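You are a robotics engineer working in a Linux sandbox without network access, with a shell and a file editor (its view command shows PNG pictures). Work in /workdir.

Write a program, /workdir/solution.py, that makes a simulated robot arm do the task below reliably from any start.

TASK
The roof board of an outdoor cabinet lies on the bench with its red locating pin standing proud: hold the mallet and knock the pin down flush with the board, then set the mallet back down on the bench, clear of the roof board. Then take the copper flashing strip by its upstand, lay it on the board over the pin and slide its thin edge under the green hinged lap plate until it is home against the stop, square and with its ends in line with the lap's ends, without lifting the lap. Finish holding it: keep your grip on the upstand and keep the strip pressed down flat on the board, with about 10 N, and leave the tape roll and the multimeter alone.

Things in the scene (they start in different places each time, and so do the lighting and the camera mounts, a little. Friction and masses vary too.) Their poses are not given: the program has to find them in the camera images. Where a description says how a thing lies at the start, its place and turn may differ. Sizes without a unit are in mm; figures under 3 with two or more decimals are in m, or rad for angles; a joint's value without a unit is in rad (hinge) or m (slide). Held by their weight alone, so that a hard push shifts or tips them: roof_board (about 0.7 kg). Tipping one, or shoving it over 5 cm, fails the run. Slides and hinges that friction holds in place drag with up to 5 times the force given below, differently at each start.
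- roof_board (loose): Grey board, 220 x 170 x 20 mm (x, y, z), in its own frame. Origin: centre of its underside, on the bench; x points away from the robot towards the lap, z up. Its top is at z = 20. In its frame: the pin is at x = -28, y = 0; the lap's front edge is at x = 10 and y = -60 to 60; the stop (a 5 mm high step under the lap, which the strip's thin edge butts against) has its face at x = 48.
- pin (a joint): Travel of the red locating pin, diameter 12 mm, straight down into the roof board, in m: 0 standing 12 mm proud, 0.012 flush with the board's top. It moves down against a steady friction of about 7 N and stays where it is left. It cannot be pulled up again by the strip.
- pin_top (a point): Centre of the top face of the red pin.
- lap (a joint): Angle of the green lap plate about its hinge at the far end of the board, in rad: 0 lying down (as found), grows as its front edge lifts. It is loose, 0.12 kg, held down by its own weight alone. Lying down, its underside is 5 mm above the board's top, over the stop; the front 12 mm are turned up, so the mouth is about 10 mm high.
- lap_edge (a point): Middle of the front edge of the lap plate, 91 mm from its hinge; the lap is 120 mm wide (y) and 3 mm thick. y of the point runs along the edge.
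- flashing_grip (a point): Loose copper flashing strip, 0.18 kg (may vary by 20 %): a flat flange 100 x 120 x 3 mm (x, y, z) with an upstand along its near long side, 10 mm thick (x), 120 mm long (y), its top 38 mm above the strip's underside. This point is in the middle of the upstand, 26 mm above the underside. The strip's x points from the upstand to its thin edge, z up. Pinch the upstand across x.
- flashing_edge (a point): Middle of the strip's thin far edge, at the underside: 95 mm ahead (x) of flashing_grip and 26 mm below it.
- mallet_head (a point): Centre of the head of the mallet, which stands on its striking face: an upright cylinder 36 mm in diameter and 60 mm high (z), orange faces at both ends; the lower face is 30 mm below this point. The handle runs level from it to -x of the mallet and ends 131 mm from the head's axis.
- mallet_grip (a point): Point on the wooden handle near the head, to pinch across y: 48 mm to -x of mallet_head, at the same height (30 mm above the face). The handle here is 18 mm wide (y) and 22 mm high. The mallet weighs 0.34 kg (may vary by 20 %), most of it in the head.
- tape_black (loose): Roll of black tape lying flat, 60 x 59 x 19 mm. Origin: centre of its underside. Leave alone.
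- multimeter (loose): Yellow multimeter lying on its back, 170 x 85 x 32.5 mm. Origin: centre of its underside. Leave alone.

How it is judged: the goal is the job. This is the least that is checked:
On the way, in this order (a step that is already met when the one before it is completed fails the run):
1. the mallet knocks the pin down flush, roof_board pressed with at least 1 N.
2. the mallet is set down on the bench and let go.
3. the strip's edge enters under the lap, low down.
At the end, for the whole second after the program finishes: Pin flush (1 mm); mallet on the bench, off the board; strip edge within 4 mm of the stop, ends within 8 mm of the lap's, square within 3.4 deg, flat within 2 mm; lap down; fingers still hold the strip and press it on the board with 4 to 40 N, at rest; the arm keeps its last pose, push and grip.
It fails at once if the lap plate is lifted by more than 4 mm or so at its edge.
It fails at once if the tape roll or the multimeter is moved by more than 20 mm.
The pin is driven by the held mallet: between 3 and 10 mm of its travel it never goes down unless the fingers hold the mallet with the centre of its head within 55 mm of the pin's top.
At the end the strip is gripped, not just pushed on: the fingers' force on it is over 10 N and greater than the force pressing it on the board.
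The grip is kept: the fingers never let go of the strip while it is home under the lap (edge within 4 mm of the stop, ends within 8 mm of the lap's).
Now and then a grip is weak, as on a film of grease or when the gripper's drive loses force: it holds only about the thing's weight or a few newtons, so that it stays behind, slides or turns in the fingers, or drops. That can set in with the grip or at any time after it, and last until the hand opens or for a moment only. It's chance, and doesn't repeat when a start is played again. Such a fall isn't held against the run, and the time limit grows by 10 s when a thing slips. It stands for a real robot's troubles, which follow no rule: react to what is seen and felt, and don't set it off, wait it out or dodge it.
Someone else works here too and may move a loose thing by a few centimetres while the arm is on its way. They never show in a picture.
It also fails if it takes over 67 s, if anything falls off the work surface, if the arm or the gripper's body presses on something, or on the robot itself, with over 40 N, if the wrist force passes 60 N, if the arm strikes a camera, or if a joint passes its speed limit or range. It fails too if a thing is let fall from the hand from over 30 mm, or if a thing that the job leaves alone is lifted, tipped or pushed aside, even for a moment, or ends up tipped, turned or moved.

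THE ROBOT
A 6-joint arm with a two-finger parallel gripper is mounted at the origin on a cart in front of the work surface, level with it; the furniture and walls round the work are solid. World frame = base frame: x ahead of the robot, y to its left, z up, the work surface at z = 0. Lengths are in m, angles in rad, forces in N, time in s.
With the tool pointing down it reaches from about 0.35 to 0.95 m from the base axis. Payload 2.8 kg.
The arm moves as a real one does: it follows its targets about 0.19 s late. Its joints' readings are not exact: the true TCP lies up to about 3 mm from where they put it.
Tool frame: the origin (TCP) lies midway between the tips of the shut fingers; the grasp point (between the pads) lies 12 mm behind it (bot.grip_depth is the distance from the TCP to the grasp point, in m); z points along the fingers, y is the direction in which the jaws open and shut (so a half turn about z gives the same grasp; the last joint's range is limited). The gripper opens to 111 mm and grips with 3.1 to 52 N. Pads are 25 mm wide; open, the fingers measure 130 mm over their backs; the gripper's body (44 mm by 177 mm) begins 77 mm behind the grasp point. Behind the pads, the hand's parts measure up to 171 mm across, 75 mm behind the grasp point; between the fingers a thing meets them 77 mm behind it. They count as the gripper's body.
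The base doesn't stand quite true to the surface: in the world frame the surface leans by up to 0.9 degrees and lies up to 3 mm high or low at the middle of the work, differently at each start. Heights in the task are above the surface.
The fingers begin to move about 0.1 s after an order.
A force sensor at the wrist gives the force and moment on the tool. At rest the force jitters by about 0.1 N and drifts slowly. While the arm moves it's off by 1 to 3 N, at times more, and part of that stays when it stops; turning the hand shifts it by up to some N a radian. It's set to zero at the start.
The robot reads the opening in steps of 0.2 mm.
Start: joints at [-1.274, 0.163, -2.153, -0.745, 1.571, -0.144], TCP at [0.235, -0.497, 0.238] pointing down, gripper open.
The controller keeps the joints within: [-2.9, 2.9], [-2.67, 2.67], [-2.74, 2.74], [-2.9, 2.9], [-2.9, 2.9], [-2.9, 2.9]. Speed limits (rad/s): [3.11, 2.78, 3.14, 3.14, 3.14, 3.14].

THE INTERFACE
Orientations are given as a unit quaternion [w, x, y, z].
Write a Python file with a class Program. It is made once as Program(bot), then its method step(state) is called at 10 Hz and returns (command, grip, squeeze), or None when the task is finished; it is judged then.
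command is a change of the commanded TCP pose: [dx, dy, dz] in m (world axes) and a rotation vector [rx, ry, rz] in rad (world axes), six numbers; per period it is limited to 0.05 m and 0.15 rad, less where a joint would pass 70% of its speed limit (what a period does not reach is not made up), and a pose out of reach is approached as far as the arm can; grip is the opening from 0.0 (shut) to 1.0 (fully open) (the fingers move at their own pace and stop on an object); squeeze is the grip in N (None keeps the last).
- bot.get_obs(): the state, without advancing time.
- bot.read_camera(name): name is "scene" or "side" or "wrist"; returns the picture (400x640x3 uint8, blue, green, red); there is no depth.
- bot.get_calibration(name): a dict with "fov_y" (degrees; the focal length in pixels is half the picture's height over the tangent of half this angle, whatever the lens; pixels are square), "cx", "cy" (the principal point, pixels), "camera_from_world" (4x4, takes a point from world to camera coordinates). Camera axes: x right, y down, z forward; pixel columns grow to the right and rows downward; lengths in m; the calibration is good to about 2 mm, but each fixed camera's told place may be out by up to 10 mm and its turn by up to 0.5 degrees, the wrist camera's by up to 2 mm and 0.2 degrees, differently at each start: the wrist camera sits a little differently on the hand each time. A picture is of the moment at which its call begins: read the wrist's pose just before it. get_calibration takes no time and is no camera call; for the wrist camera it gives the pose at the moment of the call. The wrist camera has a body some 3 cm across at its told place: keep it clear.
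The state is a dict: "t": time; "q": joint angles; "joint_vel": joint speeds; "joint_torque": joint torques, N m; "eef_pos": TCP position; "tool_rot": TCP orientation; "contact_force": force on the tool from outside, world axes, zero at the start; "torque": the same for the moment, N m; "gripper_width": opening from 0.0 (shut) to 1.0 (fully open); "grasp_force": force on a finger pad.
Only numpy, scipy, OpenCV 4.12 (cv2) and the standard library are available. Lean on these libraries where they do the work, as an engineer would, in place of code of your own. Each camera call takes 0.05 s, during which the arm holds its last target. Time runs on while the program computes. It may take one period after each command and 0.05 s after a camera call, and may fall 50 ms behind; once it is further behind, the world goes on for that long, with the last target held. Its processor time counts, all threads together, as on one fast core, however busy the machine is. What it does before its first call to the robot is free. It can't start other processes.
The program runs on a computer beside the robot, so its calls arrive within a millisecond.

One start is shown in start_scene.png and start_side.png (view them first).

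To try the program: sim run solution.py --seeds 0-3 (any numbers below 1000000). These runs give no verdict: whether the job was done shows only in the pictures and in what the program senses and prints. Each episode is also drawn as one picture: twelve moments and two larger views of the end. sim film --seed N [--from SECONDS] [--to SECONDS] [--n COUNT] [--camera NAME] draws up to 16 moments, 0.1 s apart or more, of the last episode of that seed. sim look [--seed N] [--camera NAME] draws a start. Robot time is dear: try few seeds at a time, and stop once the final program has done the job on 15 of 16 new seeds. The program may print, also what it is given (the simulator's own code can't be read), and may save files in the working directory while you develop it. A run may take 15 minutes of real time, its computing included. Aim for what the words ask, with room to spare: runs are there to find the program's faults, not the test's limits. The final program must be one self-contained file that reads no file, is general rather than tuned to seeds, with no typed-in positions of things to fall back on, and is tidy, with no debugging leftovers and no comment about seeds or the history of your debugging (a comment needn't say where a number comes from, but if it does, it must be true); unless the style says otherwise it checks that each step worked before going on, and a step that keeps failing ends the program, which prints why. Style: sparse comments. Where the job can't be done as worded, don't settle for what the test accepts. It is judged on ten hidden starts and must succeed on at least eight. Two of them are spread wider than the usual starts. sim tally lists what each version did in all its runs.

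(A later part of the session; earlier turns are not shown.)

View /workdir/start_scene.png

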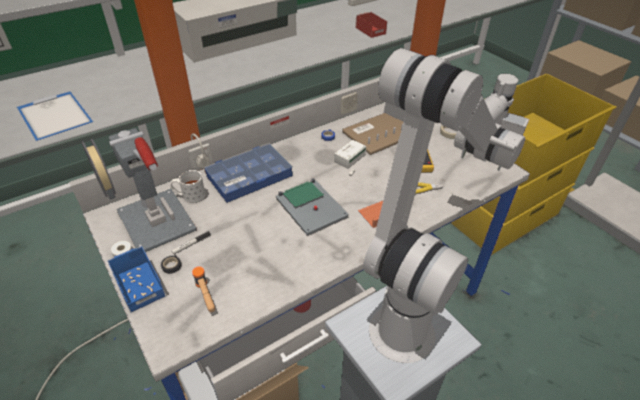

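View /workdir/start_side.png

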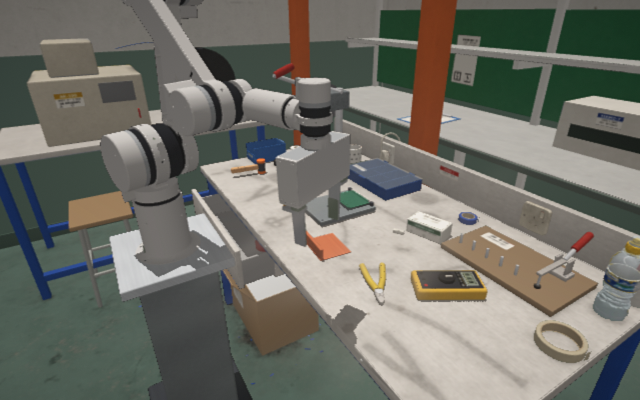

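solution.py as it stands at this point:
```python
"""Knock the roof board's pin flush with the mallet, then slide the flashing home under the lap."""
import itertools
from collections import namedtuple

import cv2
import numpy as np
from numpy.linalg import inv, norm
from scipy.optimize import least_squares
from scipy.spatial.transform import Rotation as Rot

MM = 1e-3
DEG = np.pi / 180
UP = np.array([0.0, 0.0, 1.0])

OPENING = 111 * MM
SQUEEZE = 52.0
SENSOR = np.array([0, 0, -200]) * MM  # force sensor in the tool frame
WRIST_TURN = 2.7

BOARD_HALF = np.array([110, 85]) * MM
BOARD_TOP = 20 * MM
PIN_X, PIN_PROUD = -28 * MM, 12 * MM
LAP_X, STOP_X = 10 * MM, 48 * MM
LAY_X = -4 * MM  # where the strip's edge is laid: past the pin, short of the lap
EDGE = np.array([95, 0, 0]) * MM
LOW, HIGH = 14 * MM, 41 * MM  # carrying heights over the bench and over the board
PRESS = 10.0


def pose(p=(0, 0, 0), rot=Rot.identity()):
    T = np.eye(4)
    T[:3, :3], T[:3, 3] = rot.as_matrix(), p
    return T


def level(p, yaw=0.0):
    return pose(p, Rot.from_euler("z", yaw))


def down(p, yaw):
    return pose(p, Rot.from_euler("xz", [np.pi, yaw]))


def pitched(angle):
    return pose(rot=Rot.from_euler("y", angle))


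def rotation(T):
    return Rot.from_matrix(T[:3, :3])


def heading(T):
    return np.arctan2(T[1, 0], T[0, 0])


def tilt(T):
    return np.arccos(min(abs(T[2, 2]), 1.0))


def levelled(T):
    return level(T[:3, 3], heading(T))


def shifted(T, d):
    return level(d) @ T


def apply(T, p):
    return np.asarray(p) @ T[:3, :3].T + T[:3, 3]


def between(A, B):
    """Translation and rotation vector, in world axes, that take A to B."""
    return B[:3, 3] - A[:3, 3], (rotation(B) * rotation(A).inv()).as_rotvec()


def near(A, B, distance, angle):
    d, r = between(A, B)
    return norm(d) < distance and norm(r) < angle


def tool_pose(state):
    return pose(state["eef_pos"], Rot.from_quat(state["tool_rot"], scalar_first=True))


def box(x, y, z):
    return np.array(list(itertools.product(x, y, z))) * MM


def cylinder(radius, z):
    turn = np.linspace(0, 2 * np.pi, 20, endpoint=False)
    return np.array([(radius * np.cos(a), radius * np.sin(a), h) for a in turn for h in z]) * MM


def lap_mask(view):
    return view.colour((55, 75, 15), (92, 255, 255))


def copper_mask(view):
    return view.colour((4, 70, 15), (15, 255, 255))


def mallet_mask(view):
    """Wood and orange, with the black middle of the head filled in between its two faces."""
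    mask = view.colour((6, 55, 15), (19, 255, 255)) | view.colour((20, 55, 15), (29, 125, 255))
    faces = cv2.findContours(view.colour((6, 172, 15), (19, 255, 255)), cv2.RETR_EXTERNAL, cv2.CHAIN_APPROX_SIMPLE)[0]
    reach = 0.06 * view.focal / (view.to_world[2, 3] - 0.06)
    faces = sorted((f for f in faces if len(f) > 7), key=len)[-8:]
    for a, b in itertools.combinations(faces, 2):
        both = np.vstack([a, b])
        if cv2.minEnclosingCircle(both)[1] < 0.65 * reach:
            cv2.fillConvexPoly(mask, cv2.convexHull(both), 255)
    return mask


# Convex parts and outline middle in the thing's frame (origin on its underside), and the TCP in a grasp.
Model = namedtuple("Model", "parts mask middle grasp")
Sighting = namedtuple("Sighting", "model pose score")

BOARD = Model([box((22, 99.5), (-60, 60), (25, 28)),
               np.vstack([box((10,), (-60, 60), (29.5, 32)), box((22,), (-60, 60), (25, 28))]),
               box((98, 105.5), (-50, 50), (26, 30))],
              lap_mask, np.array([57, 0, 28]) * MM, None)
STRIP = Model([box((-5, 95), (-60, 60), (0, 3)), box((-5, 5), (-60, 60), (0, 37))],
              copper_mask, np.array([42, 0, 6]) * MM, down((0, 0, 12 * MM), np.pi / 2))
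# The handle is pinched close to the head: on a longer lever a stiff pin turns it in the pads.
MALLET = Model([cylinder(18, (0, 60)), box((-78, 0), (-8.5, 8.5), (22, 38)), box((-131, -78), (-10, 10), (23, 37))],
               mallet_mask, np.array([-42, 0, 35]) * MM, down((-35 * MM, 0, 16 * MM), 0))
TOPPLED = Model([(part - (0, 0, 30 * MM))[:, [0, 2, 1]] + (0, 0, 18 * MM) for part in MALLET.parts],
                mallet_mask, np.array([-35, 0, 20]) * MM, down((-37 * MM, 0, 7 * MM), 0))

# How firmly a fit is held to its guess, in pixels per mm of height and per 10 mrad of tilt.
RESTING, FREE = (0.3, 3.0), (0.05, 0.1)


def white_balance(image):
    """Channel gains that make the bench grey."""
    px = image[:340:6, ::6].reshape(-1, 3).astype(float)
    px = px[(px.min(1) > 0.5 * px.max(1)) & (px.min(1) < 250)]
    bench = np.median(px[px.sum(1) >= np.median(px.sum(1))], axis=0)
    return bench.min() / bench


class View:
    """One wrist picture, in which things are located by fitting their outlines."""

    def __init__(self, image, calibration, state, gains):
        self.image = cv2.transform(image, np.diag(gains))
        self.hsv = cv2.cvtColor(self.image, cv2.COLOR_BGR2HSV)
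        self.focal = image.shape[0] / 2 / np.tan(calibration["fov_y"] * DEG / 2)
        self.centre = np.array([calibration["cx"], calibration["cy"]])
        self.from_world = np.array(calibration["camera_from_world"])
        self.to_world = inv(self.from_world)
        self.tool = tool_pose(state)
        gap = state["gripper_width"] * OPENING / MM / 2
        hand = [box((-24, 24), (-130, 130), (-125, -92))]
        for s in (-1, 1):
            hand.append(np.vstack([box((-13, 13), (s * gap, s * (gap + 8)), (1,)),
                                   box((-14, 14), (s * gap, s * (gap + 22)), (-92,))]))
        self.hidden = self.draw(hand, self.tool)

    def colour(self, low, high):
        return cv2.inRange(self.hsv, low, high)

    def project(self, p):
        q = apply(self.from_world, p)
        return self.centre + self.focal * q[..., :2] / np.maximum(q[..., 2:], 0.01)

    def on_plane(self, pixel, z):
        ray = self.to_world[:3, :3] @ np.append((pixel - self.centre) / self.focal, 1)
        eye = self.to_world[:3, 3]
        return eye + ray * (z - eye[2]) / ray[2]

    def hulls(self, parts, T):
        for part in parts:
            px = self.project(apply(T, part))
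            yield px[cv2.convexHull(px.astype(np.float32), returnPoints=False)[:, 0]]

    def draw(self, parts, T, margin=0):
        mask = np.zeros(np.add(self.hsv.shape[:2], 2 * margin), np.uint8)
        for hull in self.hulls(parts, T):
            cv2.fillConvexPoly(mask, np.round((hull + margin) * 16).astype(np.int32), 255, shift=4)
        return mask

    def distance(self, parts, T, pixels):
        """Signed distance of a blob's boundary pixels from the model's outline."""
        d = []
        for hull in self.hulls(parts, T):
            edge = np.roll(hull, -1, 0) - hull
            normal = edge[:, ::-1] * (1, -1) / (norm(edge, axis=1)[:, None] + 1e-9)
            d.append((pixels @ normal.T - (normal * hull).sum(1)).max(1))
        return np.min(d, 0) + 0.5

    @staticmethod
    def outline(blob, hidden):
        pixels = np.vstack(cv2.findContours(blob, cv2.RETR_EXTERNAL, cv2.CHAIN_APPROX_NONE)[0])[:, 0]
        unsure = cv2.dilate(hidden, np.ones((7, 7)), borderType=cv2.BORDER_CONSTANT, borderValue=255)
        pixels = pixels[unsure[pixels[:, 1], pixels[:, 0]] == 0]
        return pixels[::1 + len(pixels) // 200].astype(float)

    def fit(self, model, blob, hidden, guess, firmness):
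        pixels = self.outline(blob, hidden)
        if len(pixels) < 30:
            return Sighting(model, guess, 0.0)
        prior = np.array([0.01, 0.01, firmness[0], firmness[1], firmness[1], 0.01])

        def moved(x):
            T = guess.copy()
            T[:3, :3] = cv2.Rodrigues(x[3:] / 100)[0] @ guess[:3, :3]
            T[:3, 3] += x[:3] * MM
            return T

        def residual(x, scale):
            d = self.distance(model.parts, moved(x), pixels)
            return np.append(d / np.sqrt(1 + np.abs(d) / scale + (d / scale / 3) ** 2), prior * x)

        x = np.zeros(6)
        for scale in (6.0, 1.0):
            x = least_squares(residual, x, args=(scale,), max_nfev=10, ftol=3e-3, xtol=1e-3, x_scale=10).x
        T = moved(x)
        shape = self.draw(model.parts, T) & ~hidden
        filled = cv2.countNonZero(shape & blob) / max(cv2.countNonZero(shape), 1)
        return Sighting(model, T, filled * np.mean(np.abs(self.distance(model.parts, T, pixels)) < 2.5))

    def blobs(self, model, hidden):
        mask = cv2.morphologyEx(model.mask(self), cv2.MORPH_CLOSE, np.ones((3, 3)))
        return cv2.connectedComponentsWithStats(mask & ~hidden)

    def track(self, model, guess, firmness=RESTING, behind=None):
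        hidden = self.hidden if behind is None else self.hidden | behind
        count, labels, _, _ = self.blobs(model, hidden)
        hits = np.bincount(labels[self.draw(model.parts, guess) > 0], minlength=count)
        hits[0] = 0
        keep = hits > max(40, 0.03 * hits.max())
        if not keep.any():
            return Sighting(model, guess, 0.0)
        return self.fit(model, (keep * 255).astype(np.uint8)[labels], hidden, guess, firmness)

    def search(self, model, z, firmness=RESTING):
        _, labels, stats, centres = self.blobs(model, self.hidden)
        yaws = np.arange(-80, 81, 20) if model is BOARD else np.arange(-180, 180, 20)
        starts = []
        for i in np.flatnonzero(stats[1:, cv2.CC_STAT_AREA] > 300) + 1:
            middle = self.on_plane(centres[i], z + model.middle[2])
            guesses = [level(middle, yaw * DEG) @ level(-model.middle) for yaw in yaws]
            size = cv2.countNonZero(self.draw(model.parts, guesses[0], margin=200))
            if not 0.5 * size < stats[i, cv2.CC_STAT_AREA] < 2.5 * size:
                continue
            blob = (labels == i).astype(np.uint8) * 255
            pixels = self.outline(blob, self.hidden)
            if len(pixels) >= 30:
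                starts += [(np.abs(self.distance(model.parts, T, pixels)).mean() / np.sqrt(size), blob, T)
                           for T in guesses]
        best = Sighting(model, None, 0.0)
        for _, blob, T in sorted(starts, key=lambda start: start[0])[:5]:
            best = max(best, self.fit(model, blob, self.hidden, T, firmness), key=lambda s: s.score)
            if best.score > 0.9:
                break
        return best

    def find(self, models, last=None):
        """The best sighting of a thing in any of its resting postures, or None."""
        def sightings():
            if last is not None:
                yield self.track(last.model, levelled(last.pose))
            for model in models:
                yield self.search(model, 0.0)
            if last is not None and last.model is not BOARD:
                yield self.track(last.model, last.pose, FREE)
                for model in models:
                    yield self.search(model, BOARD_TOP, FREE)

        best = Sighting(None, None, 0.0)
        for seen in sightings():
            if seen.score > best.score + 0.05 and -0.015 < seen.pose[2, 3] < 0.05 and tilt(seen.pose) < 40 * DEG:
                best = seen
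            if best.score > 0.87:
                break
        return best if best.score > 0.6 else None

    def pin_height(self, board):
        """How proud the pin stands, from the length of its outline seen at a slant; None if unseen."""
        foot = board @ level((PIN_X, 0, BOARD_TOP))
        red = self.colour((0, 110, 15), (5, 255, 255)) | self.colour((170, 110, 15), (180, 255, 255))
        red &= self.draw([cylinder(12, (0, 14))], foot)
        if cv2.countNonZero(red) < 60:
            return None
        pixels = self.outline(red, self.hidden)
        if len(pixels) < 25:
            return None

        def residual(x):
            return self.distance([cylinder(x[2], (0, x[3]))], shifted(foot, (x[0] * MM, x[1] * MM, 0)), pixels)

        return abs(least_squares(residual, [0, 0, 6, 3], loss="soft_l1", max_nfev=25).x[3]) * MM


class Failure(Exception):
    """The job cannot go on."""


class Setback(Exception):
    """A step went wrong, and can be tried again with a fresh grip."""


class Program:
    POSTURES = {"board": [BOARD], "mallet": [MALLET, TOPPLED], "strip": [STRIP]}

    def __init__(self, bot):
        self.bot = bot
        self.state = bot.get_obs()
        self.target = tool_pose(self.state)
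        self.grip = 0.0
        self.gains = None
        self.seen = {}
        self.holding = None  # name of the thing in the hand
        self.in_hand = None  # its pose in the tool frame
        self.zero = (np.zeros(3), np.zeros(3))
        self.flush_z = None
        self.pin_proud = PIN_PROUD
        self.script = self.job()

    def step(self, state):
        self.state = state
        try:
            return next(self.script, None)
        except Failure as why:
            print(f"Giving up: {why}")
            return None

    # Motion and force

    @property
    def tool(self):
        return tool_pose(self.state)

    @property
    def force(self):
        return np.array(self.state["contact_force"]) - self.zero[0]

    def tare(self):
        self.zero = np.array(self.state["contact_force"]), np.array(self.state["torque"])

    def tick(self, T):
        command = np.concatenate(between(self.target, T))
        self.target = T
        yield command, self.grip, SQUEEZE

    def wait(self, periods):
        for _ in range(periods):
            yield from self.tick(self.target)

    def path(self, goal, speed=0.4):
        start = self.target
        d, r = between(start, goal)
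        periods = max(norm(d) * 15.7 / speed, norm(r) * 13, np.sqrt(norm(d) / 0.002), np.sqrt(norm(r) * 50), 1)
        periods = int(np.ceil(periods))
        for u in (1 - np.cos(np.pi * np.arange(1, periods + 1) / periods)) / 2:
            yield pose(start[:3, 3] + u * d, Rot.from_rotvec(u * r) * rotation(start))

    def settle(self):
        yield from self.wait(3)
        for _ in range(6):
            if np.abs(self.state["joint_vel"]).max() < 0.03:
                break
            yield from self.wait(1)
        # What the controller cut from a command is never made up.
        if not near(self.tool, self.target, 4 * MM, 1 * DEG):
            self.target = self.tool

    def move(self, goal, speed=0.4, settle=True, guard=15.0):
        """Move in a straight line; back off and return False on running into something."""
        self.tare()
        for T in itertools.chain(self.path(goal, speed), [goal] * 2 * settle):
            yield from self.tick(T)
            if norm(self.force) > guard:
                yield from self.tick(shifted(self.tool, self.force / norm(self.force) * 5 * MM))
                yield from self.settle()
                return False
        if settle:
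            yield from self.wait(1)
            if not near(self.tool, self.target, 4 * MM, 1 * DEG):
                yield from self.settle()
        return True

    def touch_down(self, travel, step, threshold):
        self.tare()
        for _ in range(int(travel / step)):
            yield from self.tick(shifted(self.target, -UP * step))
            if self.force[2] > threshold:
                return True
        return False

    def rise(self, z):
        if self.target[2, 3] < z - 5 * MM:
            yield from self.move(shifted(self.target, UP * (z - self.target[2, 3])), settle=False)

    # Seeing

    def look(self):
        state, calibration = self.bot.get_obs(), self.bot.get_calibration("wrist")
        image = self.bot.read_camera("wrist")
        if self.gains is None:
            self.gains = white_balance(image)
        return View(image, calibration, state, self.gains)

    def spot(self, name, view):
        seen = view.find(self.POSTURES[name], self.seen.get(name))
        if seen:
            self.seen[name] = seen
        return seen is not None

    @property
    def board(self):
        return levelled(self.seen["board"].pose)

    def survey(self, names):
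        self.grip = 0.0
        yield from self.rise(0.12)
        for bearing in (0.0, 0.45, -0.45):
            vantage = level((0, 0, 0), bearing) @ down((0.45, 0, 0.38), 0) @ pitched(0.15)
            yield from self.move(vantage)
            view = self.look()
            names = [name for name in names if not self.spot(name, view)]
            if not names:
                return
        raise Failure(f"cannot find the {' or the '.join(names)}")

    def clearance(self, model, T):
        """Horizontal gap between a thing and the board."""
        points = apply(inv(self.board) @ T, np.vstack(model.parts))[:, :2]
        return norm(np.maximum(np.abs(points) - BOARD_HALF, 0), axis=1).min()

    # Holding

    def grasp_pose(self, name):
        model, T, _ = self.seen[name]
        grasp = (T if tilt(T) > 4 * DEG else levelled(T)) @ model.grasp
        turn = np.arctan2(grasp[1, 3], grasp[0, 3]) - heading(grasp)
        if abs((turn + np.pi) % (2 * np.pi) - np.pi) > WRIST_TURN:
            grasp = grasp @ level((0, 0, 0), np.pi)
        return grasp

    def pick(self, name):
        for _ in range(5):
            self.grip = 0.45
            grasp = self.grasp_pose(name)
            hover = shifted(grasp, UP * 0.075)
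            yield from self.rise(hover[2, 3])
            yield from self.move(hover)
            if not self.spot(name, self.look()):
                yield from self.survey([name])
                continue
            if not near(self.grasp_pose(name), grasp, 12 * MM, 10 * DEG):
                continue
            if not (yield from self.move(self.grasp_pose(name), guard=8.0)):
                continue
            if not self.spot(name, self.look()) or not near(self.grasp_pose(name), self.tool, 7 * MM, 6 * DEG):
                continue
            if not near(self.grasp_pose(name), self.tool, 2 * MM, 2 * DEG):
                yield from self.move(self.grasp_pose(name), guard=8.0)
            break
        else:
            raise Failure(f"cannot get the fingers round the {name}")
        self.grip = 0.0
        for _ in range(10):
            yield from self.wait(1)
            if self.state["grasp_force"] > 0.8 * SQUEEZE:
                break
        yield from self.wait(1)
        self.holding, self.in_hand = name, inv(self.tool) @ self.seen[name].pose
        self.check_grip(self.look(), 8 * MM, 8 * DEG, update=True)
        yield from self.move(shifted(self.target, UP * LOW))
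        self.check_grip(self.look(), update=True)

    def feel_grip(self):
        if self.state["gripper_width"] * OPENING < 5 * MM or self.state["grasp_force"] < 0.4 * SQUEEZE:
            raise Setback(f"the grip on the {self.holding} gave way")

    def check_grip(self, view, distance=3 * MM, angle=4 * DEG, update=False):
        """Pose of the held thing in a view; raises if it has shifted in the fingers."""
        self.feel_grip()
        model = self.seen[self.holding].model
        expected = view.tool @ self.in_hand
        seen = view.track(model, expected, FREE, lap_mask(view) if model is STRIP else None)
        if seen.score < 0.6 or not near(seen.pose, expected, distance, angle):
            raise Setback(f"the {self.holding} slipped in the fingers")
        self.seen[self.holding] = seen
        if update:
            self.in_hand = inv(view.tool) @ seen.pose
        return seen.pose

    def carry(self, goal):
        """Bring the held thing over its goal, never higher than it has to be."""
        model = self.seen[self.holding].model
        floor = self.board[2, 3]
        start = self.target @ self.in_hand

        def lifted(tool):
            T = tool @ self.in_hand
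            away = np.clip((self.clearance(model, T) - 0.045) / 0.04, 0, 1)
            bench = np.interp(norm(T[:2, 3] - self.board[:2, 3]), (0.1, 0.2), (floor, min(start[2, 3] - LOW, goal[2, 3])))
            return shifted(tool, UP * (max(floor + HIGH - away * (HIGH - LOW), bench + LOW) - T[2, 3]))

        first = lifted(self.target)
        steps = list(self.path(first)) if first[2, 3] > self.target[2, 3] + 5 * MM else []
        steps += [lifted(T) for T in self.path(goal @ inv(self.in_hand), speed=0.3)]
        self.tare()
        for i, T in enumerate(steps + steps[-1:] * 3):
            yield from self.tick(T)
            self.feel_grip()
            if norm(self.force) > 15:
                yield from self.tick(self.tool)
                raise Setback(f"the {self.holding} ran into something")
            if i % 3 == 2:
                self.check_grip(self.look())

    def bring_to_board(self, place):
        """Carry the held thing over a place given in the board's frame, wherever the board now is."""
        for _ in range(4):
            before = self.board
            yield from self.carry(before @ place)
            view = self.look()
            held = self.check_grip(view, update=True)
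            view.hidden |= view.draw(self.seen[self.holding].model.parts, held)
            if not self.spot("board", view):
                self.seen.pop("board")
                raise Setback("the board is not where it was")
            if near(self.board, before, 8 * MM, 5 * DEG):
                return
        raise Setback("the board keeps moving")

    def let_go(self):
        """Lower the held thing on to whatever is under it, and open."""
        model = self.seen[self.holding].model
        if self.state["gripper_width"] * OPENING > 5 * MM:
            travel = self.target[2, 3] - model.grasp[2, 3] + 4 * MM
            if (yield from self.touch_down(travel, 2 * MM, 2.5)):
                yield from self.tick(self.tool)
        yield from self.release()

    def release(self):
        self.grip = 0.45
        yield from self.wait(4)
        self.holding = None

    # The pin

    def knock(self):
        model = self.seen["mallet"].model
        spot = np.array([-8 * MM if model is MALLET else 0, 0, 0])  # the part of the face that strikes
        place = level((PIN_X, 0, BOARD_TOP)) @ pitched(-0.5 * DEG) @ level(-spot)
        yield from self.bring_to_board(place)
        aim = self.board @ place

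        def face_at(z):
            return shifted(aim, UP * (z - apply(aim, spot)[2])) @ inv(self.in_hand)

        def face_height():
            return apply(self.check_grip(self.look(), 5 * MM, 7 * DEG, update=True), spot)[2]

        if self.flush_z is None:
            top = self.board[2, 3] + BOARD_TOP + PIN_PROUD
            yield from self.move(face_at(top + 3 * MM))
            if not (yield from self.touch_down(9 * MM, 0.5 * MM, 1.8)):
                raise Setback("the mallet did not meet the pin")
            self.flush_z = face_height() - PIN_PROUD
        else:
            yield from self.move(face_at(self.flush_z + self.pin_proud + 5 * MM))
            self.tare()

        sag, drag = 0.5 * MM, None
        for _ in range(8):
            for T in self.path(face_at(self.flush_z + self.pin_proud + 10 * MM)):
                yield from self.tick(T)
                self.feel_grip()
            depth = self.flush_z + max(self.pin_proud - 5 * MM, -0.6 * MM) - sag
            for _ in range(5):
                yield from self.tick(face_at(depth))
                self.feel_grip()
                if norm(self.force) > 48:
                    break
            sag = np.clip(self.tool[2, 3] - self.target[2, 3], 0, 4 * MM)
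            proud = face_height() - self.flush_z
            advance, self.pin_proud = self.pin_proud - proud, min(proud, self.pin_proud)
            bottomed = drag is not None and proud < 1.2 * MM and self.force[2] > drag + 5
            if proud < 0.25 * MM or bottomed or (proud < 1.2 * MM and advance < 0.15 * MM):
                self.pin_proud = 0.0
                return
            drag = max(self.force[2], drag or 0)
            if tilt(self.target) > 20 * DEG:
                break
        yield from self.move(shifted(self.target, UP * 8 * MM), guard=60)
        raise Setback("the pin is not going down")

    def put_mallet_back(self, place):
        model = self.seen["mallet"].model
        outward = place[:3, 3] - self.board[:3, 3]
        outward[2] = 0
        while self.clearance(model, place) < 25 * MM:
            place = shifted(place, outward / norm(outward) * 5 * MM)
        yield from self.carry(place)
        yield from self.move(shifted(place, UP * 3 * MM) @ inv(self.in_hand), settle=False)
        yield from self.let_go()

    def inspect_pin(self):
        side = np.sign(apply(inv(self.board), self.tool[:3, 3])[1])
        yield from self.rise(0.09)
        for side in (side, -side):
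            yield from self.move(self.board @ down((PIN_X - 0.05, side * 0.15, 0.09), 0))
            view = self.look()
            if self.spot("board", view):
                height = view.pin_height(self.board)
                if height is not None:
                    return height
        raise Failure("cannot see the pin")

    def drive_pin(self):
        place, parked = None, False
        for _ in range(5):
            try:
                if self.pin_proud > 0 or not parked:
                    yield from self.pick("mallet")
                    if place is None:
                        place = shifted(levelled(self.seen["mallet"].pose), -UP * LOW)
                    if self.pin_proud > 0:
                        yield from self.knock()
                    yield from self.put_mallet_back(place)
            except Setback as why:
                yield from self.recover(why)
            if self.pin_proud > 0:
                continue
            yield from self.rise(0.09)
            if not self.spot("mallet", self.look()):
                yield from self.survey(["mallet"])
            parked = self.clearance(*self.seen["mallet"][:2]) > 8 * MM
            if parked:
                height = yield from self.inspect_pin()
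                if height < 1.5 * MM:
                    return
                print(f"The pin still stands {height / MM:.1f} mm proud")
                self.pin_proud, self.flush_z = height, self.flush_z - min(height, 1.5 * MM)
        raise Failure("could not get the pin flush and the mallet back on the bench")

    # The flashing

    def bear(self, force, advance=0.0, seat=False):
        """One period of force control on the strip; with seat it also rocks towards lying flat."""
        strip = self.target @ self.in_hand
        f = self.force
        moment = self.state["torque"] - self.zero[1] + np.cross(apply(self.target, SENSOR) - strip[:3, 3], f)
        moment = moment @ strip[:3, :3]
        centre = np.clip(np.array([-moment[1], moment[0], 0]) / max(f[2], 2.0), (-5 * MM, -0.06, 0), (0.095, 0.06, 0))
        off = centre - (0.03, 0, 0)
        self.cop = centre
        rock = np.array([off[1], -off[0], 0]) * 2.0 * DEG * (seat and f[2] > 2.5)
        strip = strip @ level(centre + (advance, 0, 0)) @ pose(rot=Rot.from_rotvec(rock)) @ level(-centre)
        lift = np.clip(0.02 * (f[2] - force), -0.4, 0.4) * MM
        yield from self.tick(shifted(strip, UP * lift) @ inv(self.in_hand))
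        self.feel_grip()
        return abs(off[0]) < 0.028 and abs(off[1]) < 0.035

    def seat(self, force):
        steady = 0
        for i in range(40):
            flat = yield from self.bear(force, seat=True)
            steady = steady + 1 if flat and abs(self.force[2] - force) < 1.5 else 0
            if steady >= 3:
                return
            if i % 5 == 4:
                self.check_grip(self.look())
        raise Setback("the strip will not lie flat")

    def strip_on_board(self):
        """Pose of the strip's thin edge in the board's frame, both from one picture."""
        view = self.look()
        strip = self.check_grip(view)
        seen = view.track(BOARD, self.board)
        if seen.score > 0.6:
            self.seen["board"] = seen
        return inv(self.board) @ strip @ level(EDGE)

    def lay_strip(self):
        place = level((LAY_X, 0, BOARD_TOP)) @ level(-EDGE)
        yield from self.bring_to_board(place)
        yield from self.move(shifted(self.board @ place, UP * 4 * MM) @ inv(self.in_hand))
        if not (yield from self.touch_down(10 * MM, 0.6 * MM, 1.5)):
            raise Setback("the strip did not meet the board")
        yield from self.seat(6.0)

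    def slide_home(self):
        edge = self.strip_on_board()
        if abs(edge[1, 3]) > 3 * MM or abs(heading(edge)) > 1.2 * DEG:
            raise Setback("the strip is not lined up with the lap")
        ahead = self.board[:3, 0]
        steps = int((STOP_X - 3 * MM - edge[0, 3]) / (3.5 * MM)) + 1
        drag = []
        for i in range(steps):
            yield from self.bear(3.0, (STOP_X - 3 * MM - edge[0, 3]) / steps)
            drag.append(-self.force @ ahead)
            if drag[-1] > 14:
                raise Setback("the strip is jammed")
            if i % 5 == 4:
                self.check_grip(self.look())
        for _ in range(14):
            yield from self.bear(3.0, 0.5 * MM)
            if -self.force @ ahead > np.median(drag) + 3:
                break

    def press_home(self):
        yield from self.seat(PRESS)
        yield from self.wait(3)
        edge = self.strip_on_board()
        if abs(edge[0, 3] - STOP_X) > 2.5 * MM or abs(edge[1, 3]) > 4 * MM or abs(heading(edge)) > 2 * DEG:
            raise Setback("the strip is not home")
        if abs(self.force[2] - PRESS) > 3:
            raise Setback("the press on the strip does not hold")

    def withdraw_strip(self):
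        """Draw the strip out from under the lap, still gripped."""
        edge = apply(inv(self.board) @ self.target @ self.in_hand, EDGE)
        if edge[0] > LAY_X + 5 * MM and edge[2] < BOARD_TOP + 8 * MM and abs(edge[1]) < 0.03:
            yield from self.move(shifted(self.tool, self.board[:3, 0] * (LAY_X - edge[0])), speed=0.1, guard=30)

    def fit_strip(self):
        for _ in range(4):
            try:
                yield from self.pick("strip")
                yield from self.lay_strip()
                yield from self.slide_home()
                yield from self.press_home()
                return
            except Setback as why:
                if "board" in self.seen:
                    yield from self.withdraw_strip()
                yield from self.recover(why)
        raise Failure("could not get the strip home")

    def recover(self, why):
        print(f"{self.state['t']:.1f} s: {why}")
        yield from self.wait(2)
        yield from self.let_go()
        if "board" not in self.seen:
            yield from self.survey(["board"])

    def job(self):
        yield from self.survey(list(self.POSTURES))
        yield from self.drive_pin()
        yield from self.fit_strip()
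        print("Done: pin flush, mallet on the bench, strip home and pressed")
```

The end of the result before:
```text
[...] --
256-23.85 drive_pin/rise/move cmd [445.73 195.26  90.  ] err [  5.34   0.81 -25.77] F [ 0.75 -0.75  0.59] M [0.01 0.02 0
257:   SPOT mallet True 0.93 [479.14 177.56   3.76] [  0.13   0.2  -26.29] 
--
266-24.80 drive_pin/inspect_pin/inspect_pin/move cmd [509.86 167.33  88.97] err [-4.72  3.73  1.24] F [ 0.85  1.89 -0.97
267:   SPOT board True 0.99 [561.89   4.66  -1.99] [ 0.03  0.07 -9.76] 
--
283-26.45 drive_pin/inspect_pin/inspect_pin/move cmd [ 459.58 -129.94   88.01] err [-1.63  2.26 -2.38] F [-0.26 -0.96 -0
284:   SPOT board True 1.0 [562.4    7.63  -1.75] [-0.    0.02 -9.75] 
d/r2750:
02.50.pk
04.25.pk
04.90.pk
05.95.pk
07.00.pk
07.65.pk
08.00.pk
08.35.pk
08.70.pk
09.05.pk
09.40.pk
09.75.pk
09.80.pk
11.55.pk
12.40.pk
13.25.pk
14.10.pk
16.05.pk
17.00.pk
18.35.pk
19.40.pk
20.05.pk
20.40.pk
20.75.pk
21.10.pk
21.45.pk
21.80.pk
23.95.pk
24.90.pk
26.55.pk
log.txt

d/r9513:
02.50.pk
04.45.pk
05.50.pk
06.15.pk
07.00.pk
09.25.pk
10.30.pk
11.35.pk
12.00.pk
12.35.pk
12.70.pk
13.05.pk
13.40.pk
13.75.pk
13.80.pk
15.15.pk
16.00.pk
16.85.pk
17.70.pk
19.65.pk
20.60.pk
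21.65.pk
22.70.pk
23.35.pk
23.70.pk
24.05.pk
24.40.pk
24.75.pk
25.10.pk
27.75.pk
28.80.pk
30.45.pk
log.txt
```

```bash
cd /workdir; cat > show.py <<'E'
import sys,pickle
from solution import *
def load(f): return View(*pickle.load(open('d/'+f+'.pk','rb')))
if __name__=='__main__':
    I=[]
    for f in sys.argv[1:]:
        v=load(f);im=v.image.copy()
        for m,c in((mallet_mask,(255,0,0)),(lap_mask,(255,0,255))):cv2.drawContours(im,cv2.findContours(m(v),0,1)[0],-1,c,1)
        cv2.drawContours(im,cv2.findContours(v.hidden,0,1)[0],-1,(255,255,0),1)
        cv2.putText(im,f,(5,390),0,.6,(255,255,255));I.append(im)
    while len(I)%3:I.append(I[0]*0)
    cv2.imwrite('m.png',np.vstack([np.hstack(I[i:i+3]) for i in range(0,len(I),3)]))
E
python3 show.py r2750/11.55 r2750/12.40 r2750/24.90 r2750/26.55 r9513/28.80 r9513/30.45
```

View /workdir/m.png

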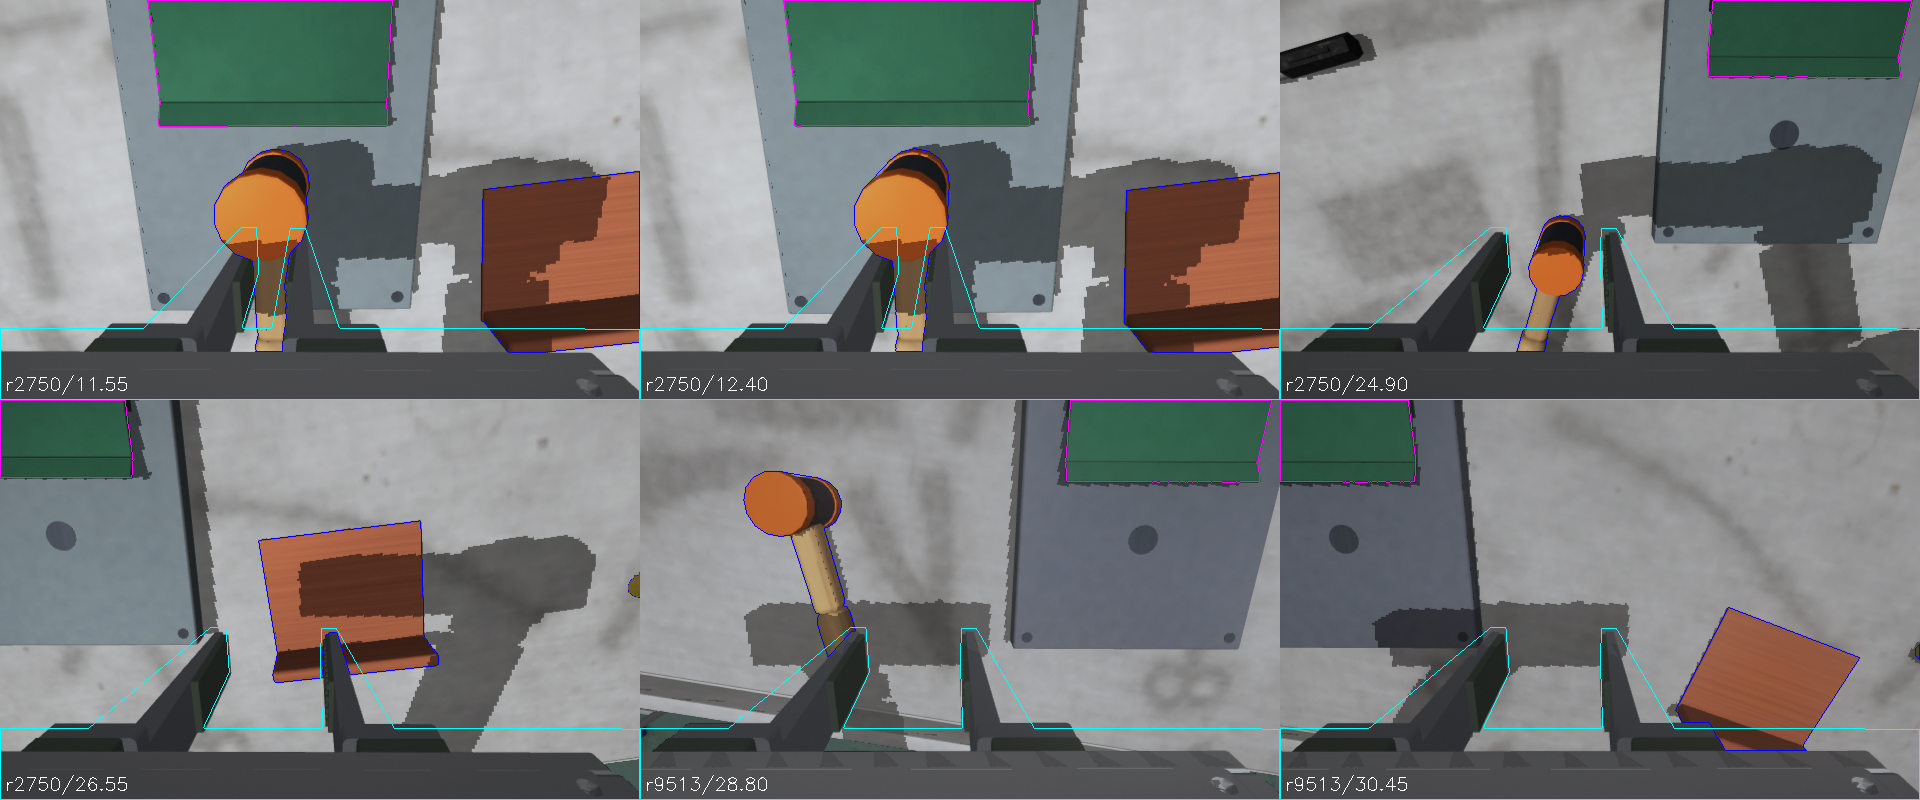

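```bash
cd /workdir; cat > t5.py <<'E'
from show import *
np.set_printoptions(precision=2,suppress=True,linewidth=200)
I=[]
for f in ['r2750/11.55','r2750/12.40','r9513/15.15']:
    v=load(f);g=v.tool@inv(MALLET.grasp)@level((0,0,.0))
    s=v.track(MALLET,g,FREE);s=v.track(MALLET,s.pose,FREE);H=inv(v.tool)@s.pose;print(s.score,H[:3,3]*1e3,rotation(H).as_euler('xyz',True))
    im=cv2.resize(v.image,None,fx=4,fy=4,interpolation=cv2.INTER_CUBIC)
    for h in v.hulls(MALLET.parts,s.pose):cv2.polylines(im,[np.int32((h+.5)*4)],True,(255,255,255))
    _,lab,_,_=v.blobs(MALLET,v.hidden);p=v.outline(np.uint8(lab==lab[200,260])*255,v.hidden)
    for q,d in zip(p,v.distance(MALLET.parts,s.pose,p)):cv2.circle(im,np.int32((q+.5)*4),2,(0,255,0) if abs(d)<2.5 else (0,0,255),-1)
    I.append(im[560:1400,780:1360])
cv2.imwrite('m.png',np.hstack(I))
E
python3 t5.py
```

View /workdir/m.png

```text
0.8924768120920645 [34.32  0.65 17.12] [-179.72   -0.35   -0.27]
0.9849211788896505 [34.69  0.63 16.2 ] [-179.4    -0.18   -0.24]
0.9067249863313286 [34.86 -0.72 16.52] [-179.64   -1.08    0.26]
```

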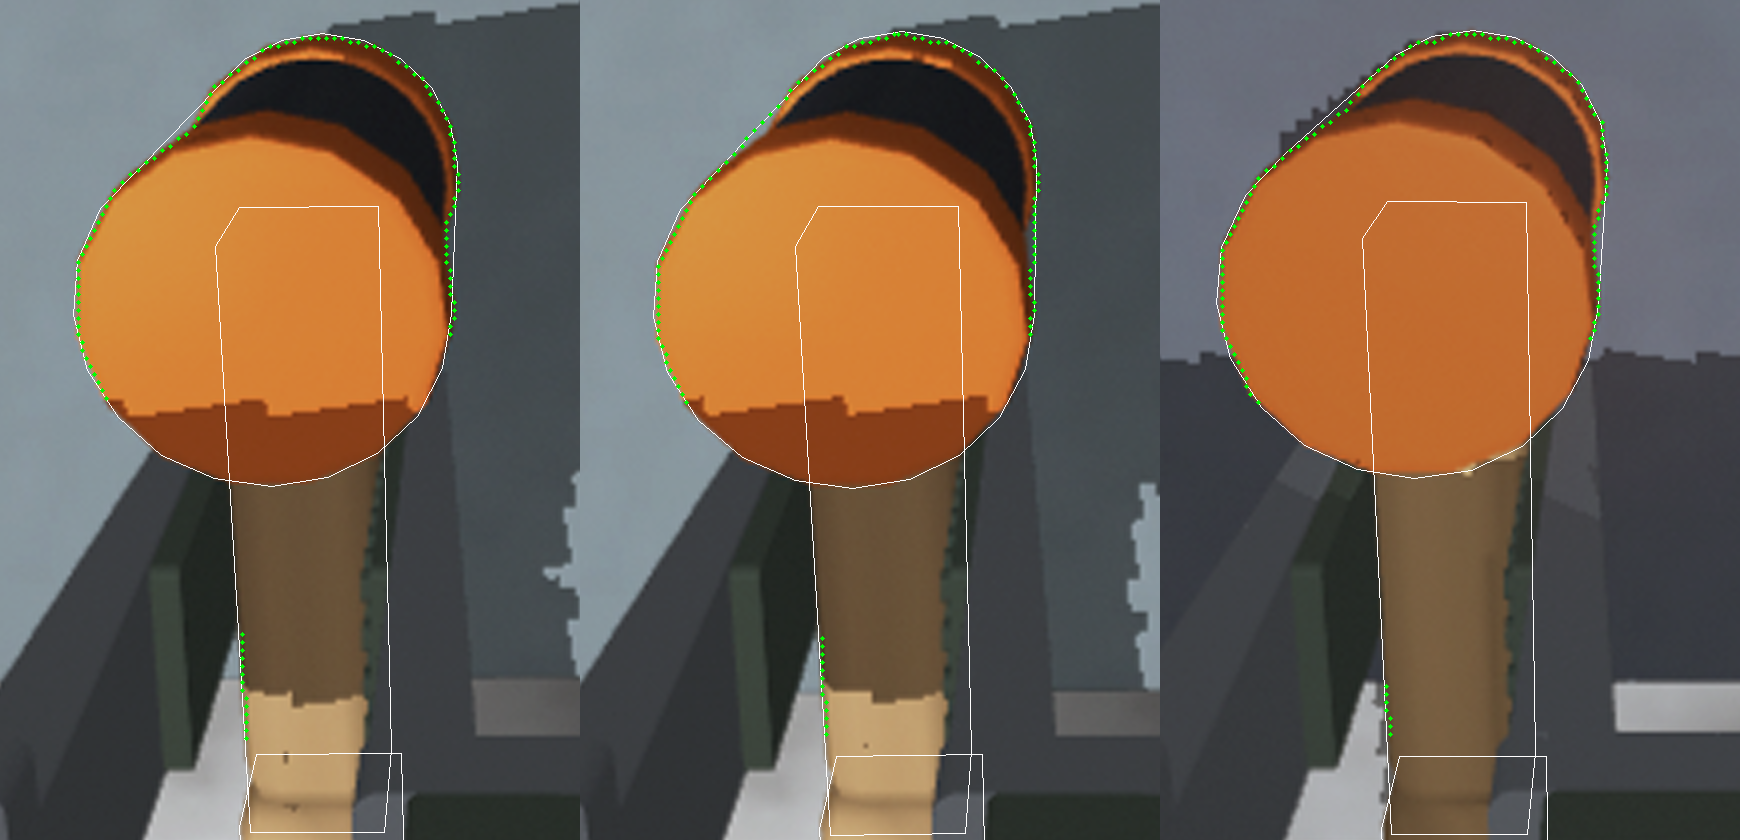

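```bash
cd /workdir; cat > ed.py <<'E'
import re
s=open('solution.py').read()
def sub(a,b,new):
    global s
    i=s.index(a);j=s.index(b,i);s=s[:i]+new+s[j:]
def rep(a,b):
    global s
    assert s.count(a)==1,a
    s=s.replace(a,b)
E
cat > e1.py <<'E'
exec(open('ed.py').read())
rep("itertools.combinations(faces, 2)","itertools.combinations_with_replacement(faces, 2)")
rep("< 0.65 * reach","< 0.75 * reach")
sub("    def pin_height","class Failure",'''    def shows_pin(self, board):
        """A flush pin is hidden by the dark ring round it, so any red means it stands proud."""
        red = self.colour((0, 130, 40), (4, 255, 255)) | self.colour((172, 130, 40), (180, 255, 255))
        return cv2.countNonZero(red & self.draw([cylinder(9, (0, 12))], board @ level((PIN_X, 0, BOARD_TOP)))) > 40


''')
rep('''def between(A, B):''','''def turned(T, rotvec, about):
    return level(about) @ pose(rot=Rot.from_rotvec(rotvec)) @ level(-about) @ T


def between(A, B):''')
sub("    def settle","    def rise",'''    def resistance(self, goal):
        way = goal[:3, 3] - self.state["eef_pos"]
        return -np.dot(self.state["contact_force"], way) / max(norm(way), 2 * MM)

    def settle(self):
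        for _ in range(8):
            if np.abs(self.state["joint_vel"]).max() < 0.03:
                break
            yield from self.wait(1)
        # What the controller cut from a command is never made up.
        if not near(self.tool, self.target, 5 * MM, 1.5 * DEG):
            self.target = self.tool

    def move(self, goal, speed=0.4, settle=True, guard=18.0):
        """Move in a straight line; back off and return False on running into something."""
        for T in itertools.chain(self.path(goal, speed), [goal] * 3 * settle):
            yield from self.tick(T)
            if self.resistance(goal) > guard:
                push = np.array(self.state["contact_force"])
                yield from self.tick(shifted(self.tool, push / norm(push) * 4 * MM))
                yield from self.wait(4)
                return False
        if settle:
            yield from self.settle()
        return True

    def touch_down(self, travel, threshold=1.8, step=0.5 * MM):
        self.tare()
        for _ in range(int(travel / step)):
            yield from self.tick(shifted(self.target, -UP * step))
            if self.force[2] > threshold:
                return True
        return False

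''')
s=s.replace("guard=8.0","guard=10.0")
sub("    def carry","    def bring_to_board",'''    def carry(self, goal):
        """Bring the held thing over its goal, never higher than it has to be."""
        model = self.seen[self.holding].model

        def lifted(tool):
            T = tool @ self.in_hand
            height = np.interp(self.clearance(model, T), (0.04, 0.08), (HIGH, LOW))
            return shifted(tool, UP * (self.board[2, 3] + height - T[2, 3]))

        first = lifted(self.target)
        steps = list(self.path(first)) if first[2, 3] > self.target[2, 3] + 8 * MM else []
        steps += [lifted(T) for T in self.path(goal @ inv(self.in_hand), speed=0.35)]
        for i, T in enumerate(steps + steps[-1:] * 2):
            yield from self.tick(T)
            self.feel_grip()
            if i > 4 and self.resistance(T) > 15:
                yield from self.tick(self.tool)
                raise Setback(f"the {self.holding} ran into something")
            if i % 3 == 2:
                self.check_grip(self.look())
        yield from self.settle()

''')
sub("    def let_go","    def release",'''    def drop_height(self, model, T):
        """The gap under a thing, and the point of it that would land first."""
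        points = apply(T, np.vstack(model.parts))
        if model is STRIP:
            points = np.vstack([(points + other) / 2 for other in points])
        local = apply(inv(self.board), points)
        gaps = local[:, 2] - BOARD_TOP * np.all(np.abs(local[:, :2]) < BOARD_HALF, axis=1)
        return gaps.min(), points[gaps.argmin()]

    def lower_slipped(self):
        """Lower a thing that may have turned in the fingers until it lands, and right it."""
        view, model = self.look(), self.seen[self.holding].model
        pads = apply(view.tool, (0, 0, -self.bot.grip_depth))
        guesses = (turned(view.tool @ self.in_hand, view.tool[:3, 1] * a * DEG, pads) for a in (0, -18, 18, -40, 40))
        seen = max((view.track(model, T, FREE) for T in guesses), key=lambda s: s.score)
        if seen.score < 0.6:
            yield from self.touch_down(self.target[2, 3] - model.grasp[2, 3] - self.board[2, 3], 2.5, 0.8 * MM)
            return
        self.in_hand = inv(view.tool) @ seen.pose
        gap, _ = self.drop_height(model, seen.pose)
        if gap > 5 * MM:
            yield from self.move(shifted(view.tool, -UP * (gap - 4 * MM)), speed=0.06, guard=6.0)
        if gap > 2 * MM:
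            yield from self.touch_down(5 * MM)
        T = self.tool @ self.in_hand
        if tilt(T) > 18 * DEG:
            axis = np.cross(T[:3, 2], UP) / np.sin(tilt(T))
            angle = min(tilt(T) - 10 * DEG, 30 * DEG)
            yield from self.move(turned(self.tool, axis * angle, self.drop_height(model, T)[1]))
        self.seen[self.holding] = seen._replace(pose=self.tool @ self.in_hand)

''')
sub("    def knock","    # The flashing",'''    def knock(self):
        model = self.seen["mallet"].model
        spot = np.array([-8 * MM if model is MALLET else 0, 0, 0])  # the part of the head that strikes
        place = level((PIN_X, 0, BOARD_TOP)) @ pitched(-0.5 * DEG) @ level(-spot)
        yield from self.bring_to_board(place)
        aim = self.board @ place

        def face_at(z):
            return shifted(aim, UP * (z - apply(aim, spot)[2])) @ inv(self.in_hand)

        def face_height():
            return apply(self.tool @ self.in_hand, spot)[2]

        def follow_mallet():
            view = self.look()
            T = self.check_grip(view, 5 * MM, 7 * DEG)
            if not near(T, view.tool @ self.in_hand, 1.2 * MM, 1.2 * DEG):
                self.in_hand = inv(view.tool) @ T
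            if tilt(aim @ inv(self.in_hand)) > 15 * DEG:
                raise Setback("the mallet has turned in the fingers")

        if self.flush_z is None:
            yield from self.move(face_at(self.board[2, 3] + BOARD_TOP + PIN_PROUD + 2 * MM))
            if not (yield from self.touch_down(10 * MM)):
                raise Setback("the mallet did not meet the pin")
            self.flush_z = face_height() - PIN_PROUD
        else:
            yield from self.move(face_at(self.flush_z + self.pin_proud + 4 * MM))
            self.tare()

        sag, drag = 1 * MM, 7.0
        for _ in range(8):
            for T in self.path(face_at(self.flush_z + self.pin_proud + 10 * MM)):
                yield from self.tick(T)
                self.feel_grip()
            depth = self.flush_z + max(self.pin_proud - 4 * MM, 1.3 * MM) - sag
            for _ in range(6):
                yield from self.tick(face_at(depth))
                self.feel_grip()
                drag = max(drag, self.force[2])
                if norm(self.force) > 48:
                    break
            sag = np.clip(self.tool[2, 3] - self.target[2, 3], 0, 3.5 * MM)
            follow_mallet()
            self.pin_proud = np.clip(face_height() - self.flush_z, 0.5 * MM, self.pin_proud)
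            if self.pin_proud < 2.5 * MM:
                break
        else:
            raise Setback("the pin is not going down")

        # The last blow follows through slowly, so that the face does not slam into the board.
        for i in range(25):
            if face_height() < self.flush_z + 0.3 * MM or self.force[2] > min(drag + 6, 45):
                break
            yield from self.tick(shifted(self.target, -UP * (0.3 if drag < 22 else 0.2) * MM))
            self.feel_grip()
            if i % 4 == 3:
                follow_mallet()

    def pin_is_flush(self, side):
        yield from self.carry(self.board @ level((PIN_X - 0.035, side * 0.025, 0)))
        return not self.look().shows_pin(self.board)

    def put_mallet_back(self, place):
        model = self.seen["mallet"].model
        outward = (place[:3, 3] - self.board[:3, 3]) * (1, 1, 0)
        while self.clearance(model, place) < 25 * MM:
            place = shifted(place, outward / norm(outward) * 5 * MM)
        yield from self.carry(place)
        self.check_grip(self.look(), update=True)
        yield from self.move(shifted(place, UP * 2 * MM) @ inv(self.in_hand), guard=8.0)
        yield from self.touch_down(7 * MM)
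        yield from self.tick(self.tool)
        yield from self.release()

    def drive_pin(self):
        place = None
        for _ in range(5):
            try:
                yield from self.pick("mallet")
                if place is None:
                    place = shifted(levelled(self.seen["mallet"].pose), -UP * LOW)
                rounds = 0
                while self.pin_proud > 0:
                    rounds += 1
                    if rounds > 3:
                        raise Failure("the pin will not go flush")
                    yield from self.knock()
                    if (yield from self.pin_is_flush(np.sign(apply(inv(self.board), place[:3, 3])[1]))):
                        self.pin_proud = 0.0
                    else:
                        self.flush_z -= 0.7 * MM
                yield from self.put_mallet_back(place)
            except Setback as why:
                yield from self.recover(why)
            if self.pin_proud == 0:
                if not self.spot("mallet", self.look()):
                    yield from self.survey(["mallet"])
                if self.clearance(*self.seen["mallet"][:2]) > 8 * MM:
                    return
        raise Failure("could not get the pin flush and the mallet back on the bench")

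''')
rep("self.touch_down(10 * MM, 0.6 * MM, 1.5)","self.touch_down(10 * MM)")
rep("UP * 4 * MM) @ inv(self.in_hand))\n        if not","UP * 3 * MM) @ inv(self.in_hand))\n        if not")
sub("    def recover","    def job",'''    def recover(self, why):
        print(f"{self.state['t']:.1f} s: {why}")
        yield from self.tick(self.tool)
        yield from self.wait(3)
        if self.state["gripper_width"] * OPENING > 5 * MM:
            yield from self.lower_slipped()
        yield from self.release()
        if self.board_lost:
            yield from self.survey(["board"])
            self.board_lost = False

''')
rep('self.seen.pop("board")','self.board_lost = True')
rep('''                if "board" in self.seen:
                    yield from self.withdraw_strip()''','''                yield from self.withdraw_strip()''')
rep("        self.flush_z = None\n","        self.board_lost = False\n        self.flush_z = None\n")
open('solution.py','w').write(s)
s=open('dev.py').read()
sub("    def inspect_pin","    def knock","""    def pin_is_flush(s,side):
        h=yield from super().pin_is_flush(side);print('pin flush',h,'at %.1f'%s.state['t']);return h
""")
open('dev.py','w').write(s)
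E
python3 e1.py; cat solution.py dev.py > run.py; sim run run.py --seeds 1-2
```

```text
seed 1: ran (26.5 s)
  peaks (forces smoothed over 0.04 s; joint_speed as a share of its limit): {'wrist_N': 20.1, 'joint_speed': 0.37}
  printed:
    d/r9513
    knocked t 13.4 flush-vision 0.5 force 13.4
    pin flush False at 14.8
    knocked t 18.1 flush-vision -0.0 force 14.1
    pin flush False at 19.4
    knocked t 22.6 flush-vision -0.8 force 20.3
    pin flush False at 24.0
    Giving up: the pin will not go flush
    end t 24.0
seed 2: ran (26.9 s)
  peaks (forces smoothed over 0.04 s; joint_speed as a share of its limit): {'wrist_N': 13.82, 'joint_speed': 0.39}; upsets: ['mallet was moved 19 mm at 3.6 s']
  printed:
    d/r2750
    knocked t 14.3 flush-vision -0.3 force 11.6
    pin flush False at 15.7
    knocked t 18.8 flush-vision -1.1 force 13.5
    pin flush False at 20.1
    knocked t 23.1 flush-vision -1.8 force 14.1
    pin flush False at 24.4
    Giving up: the pin will not go flush
    end t 24.4
seed 1 drawn, picture: /workdir/pics/film_9_1.png
seed 2 drawn, picture: /workdir/pics/film_9_2.png
2 run
```

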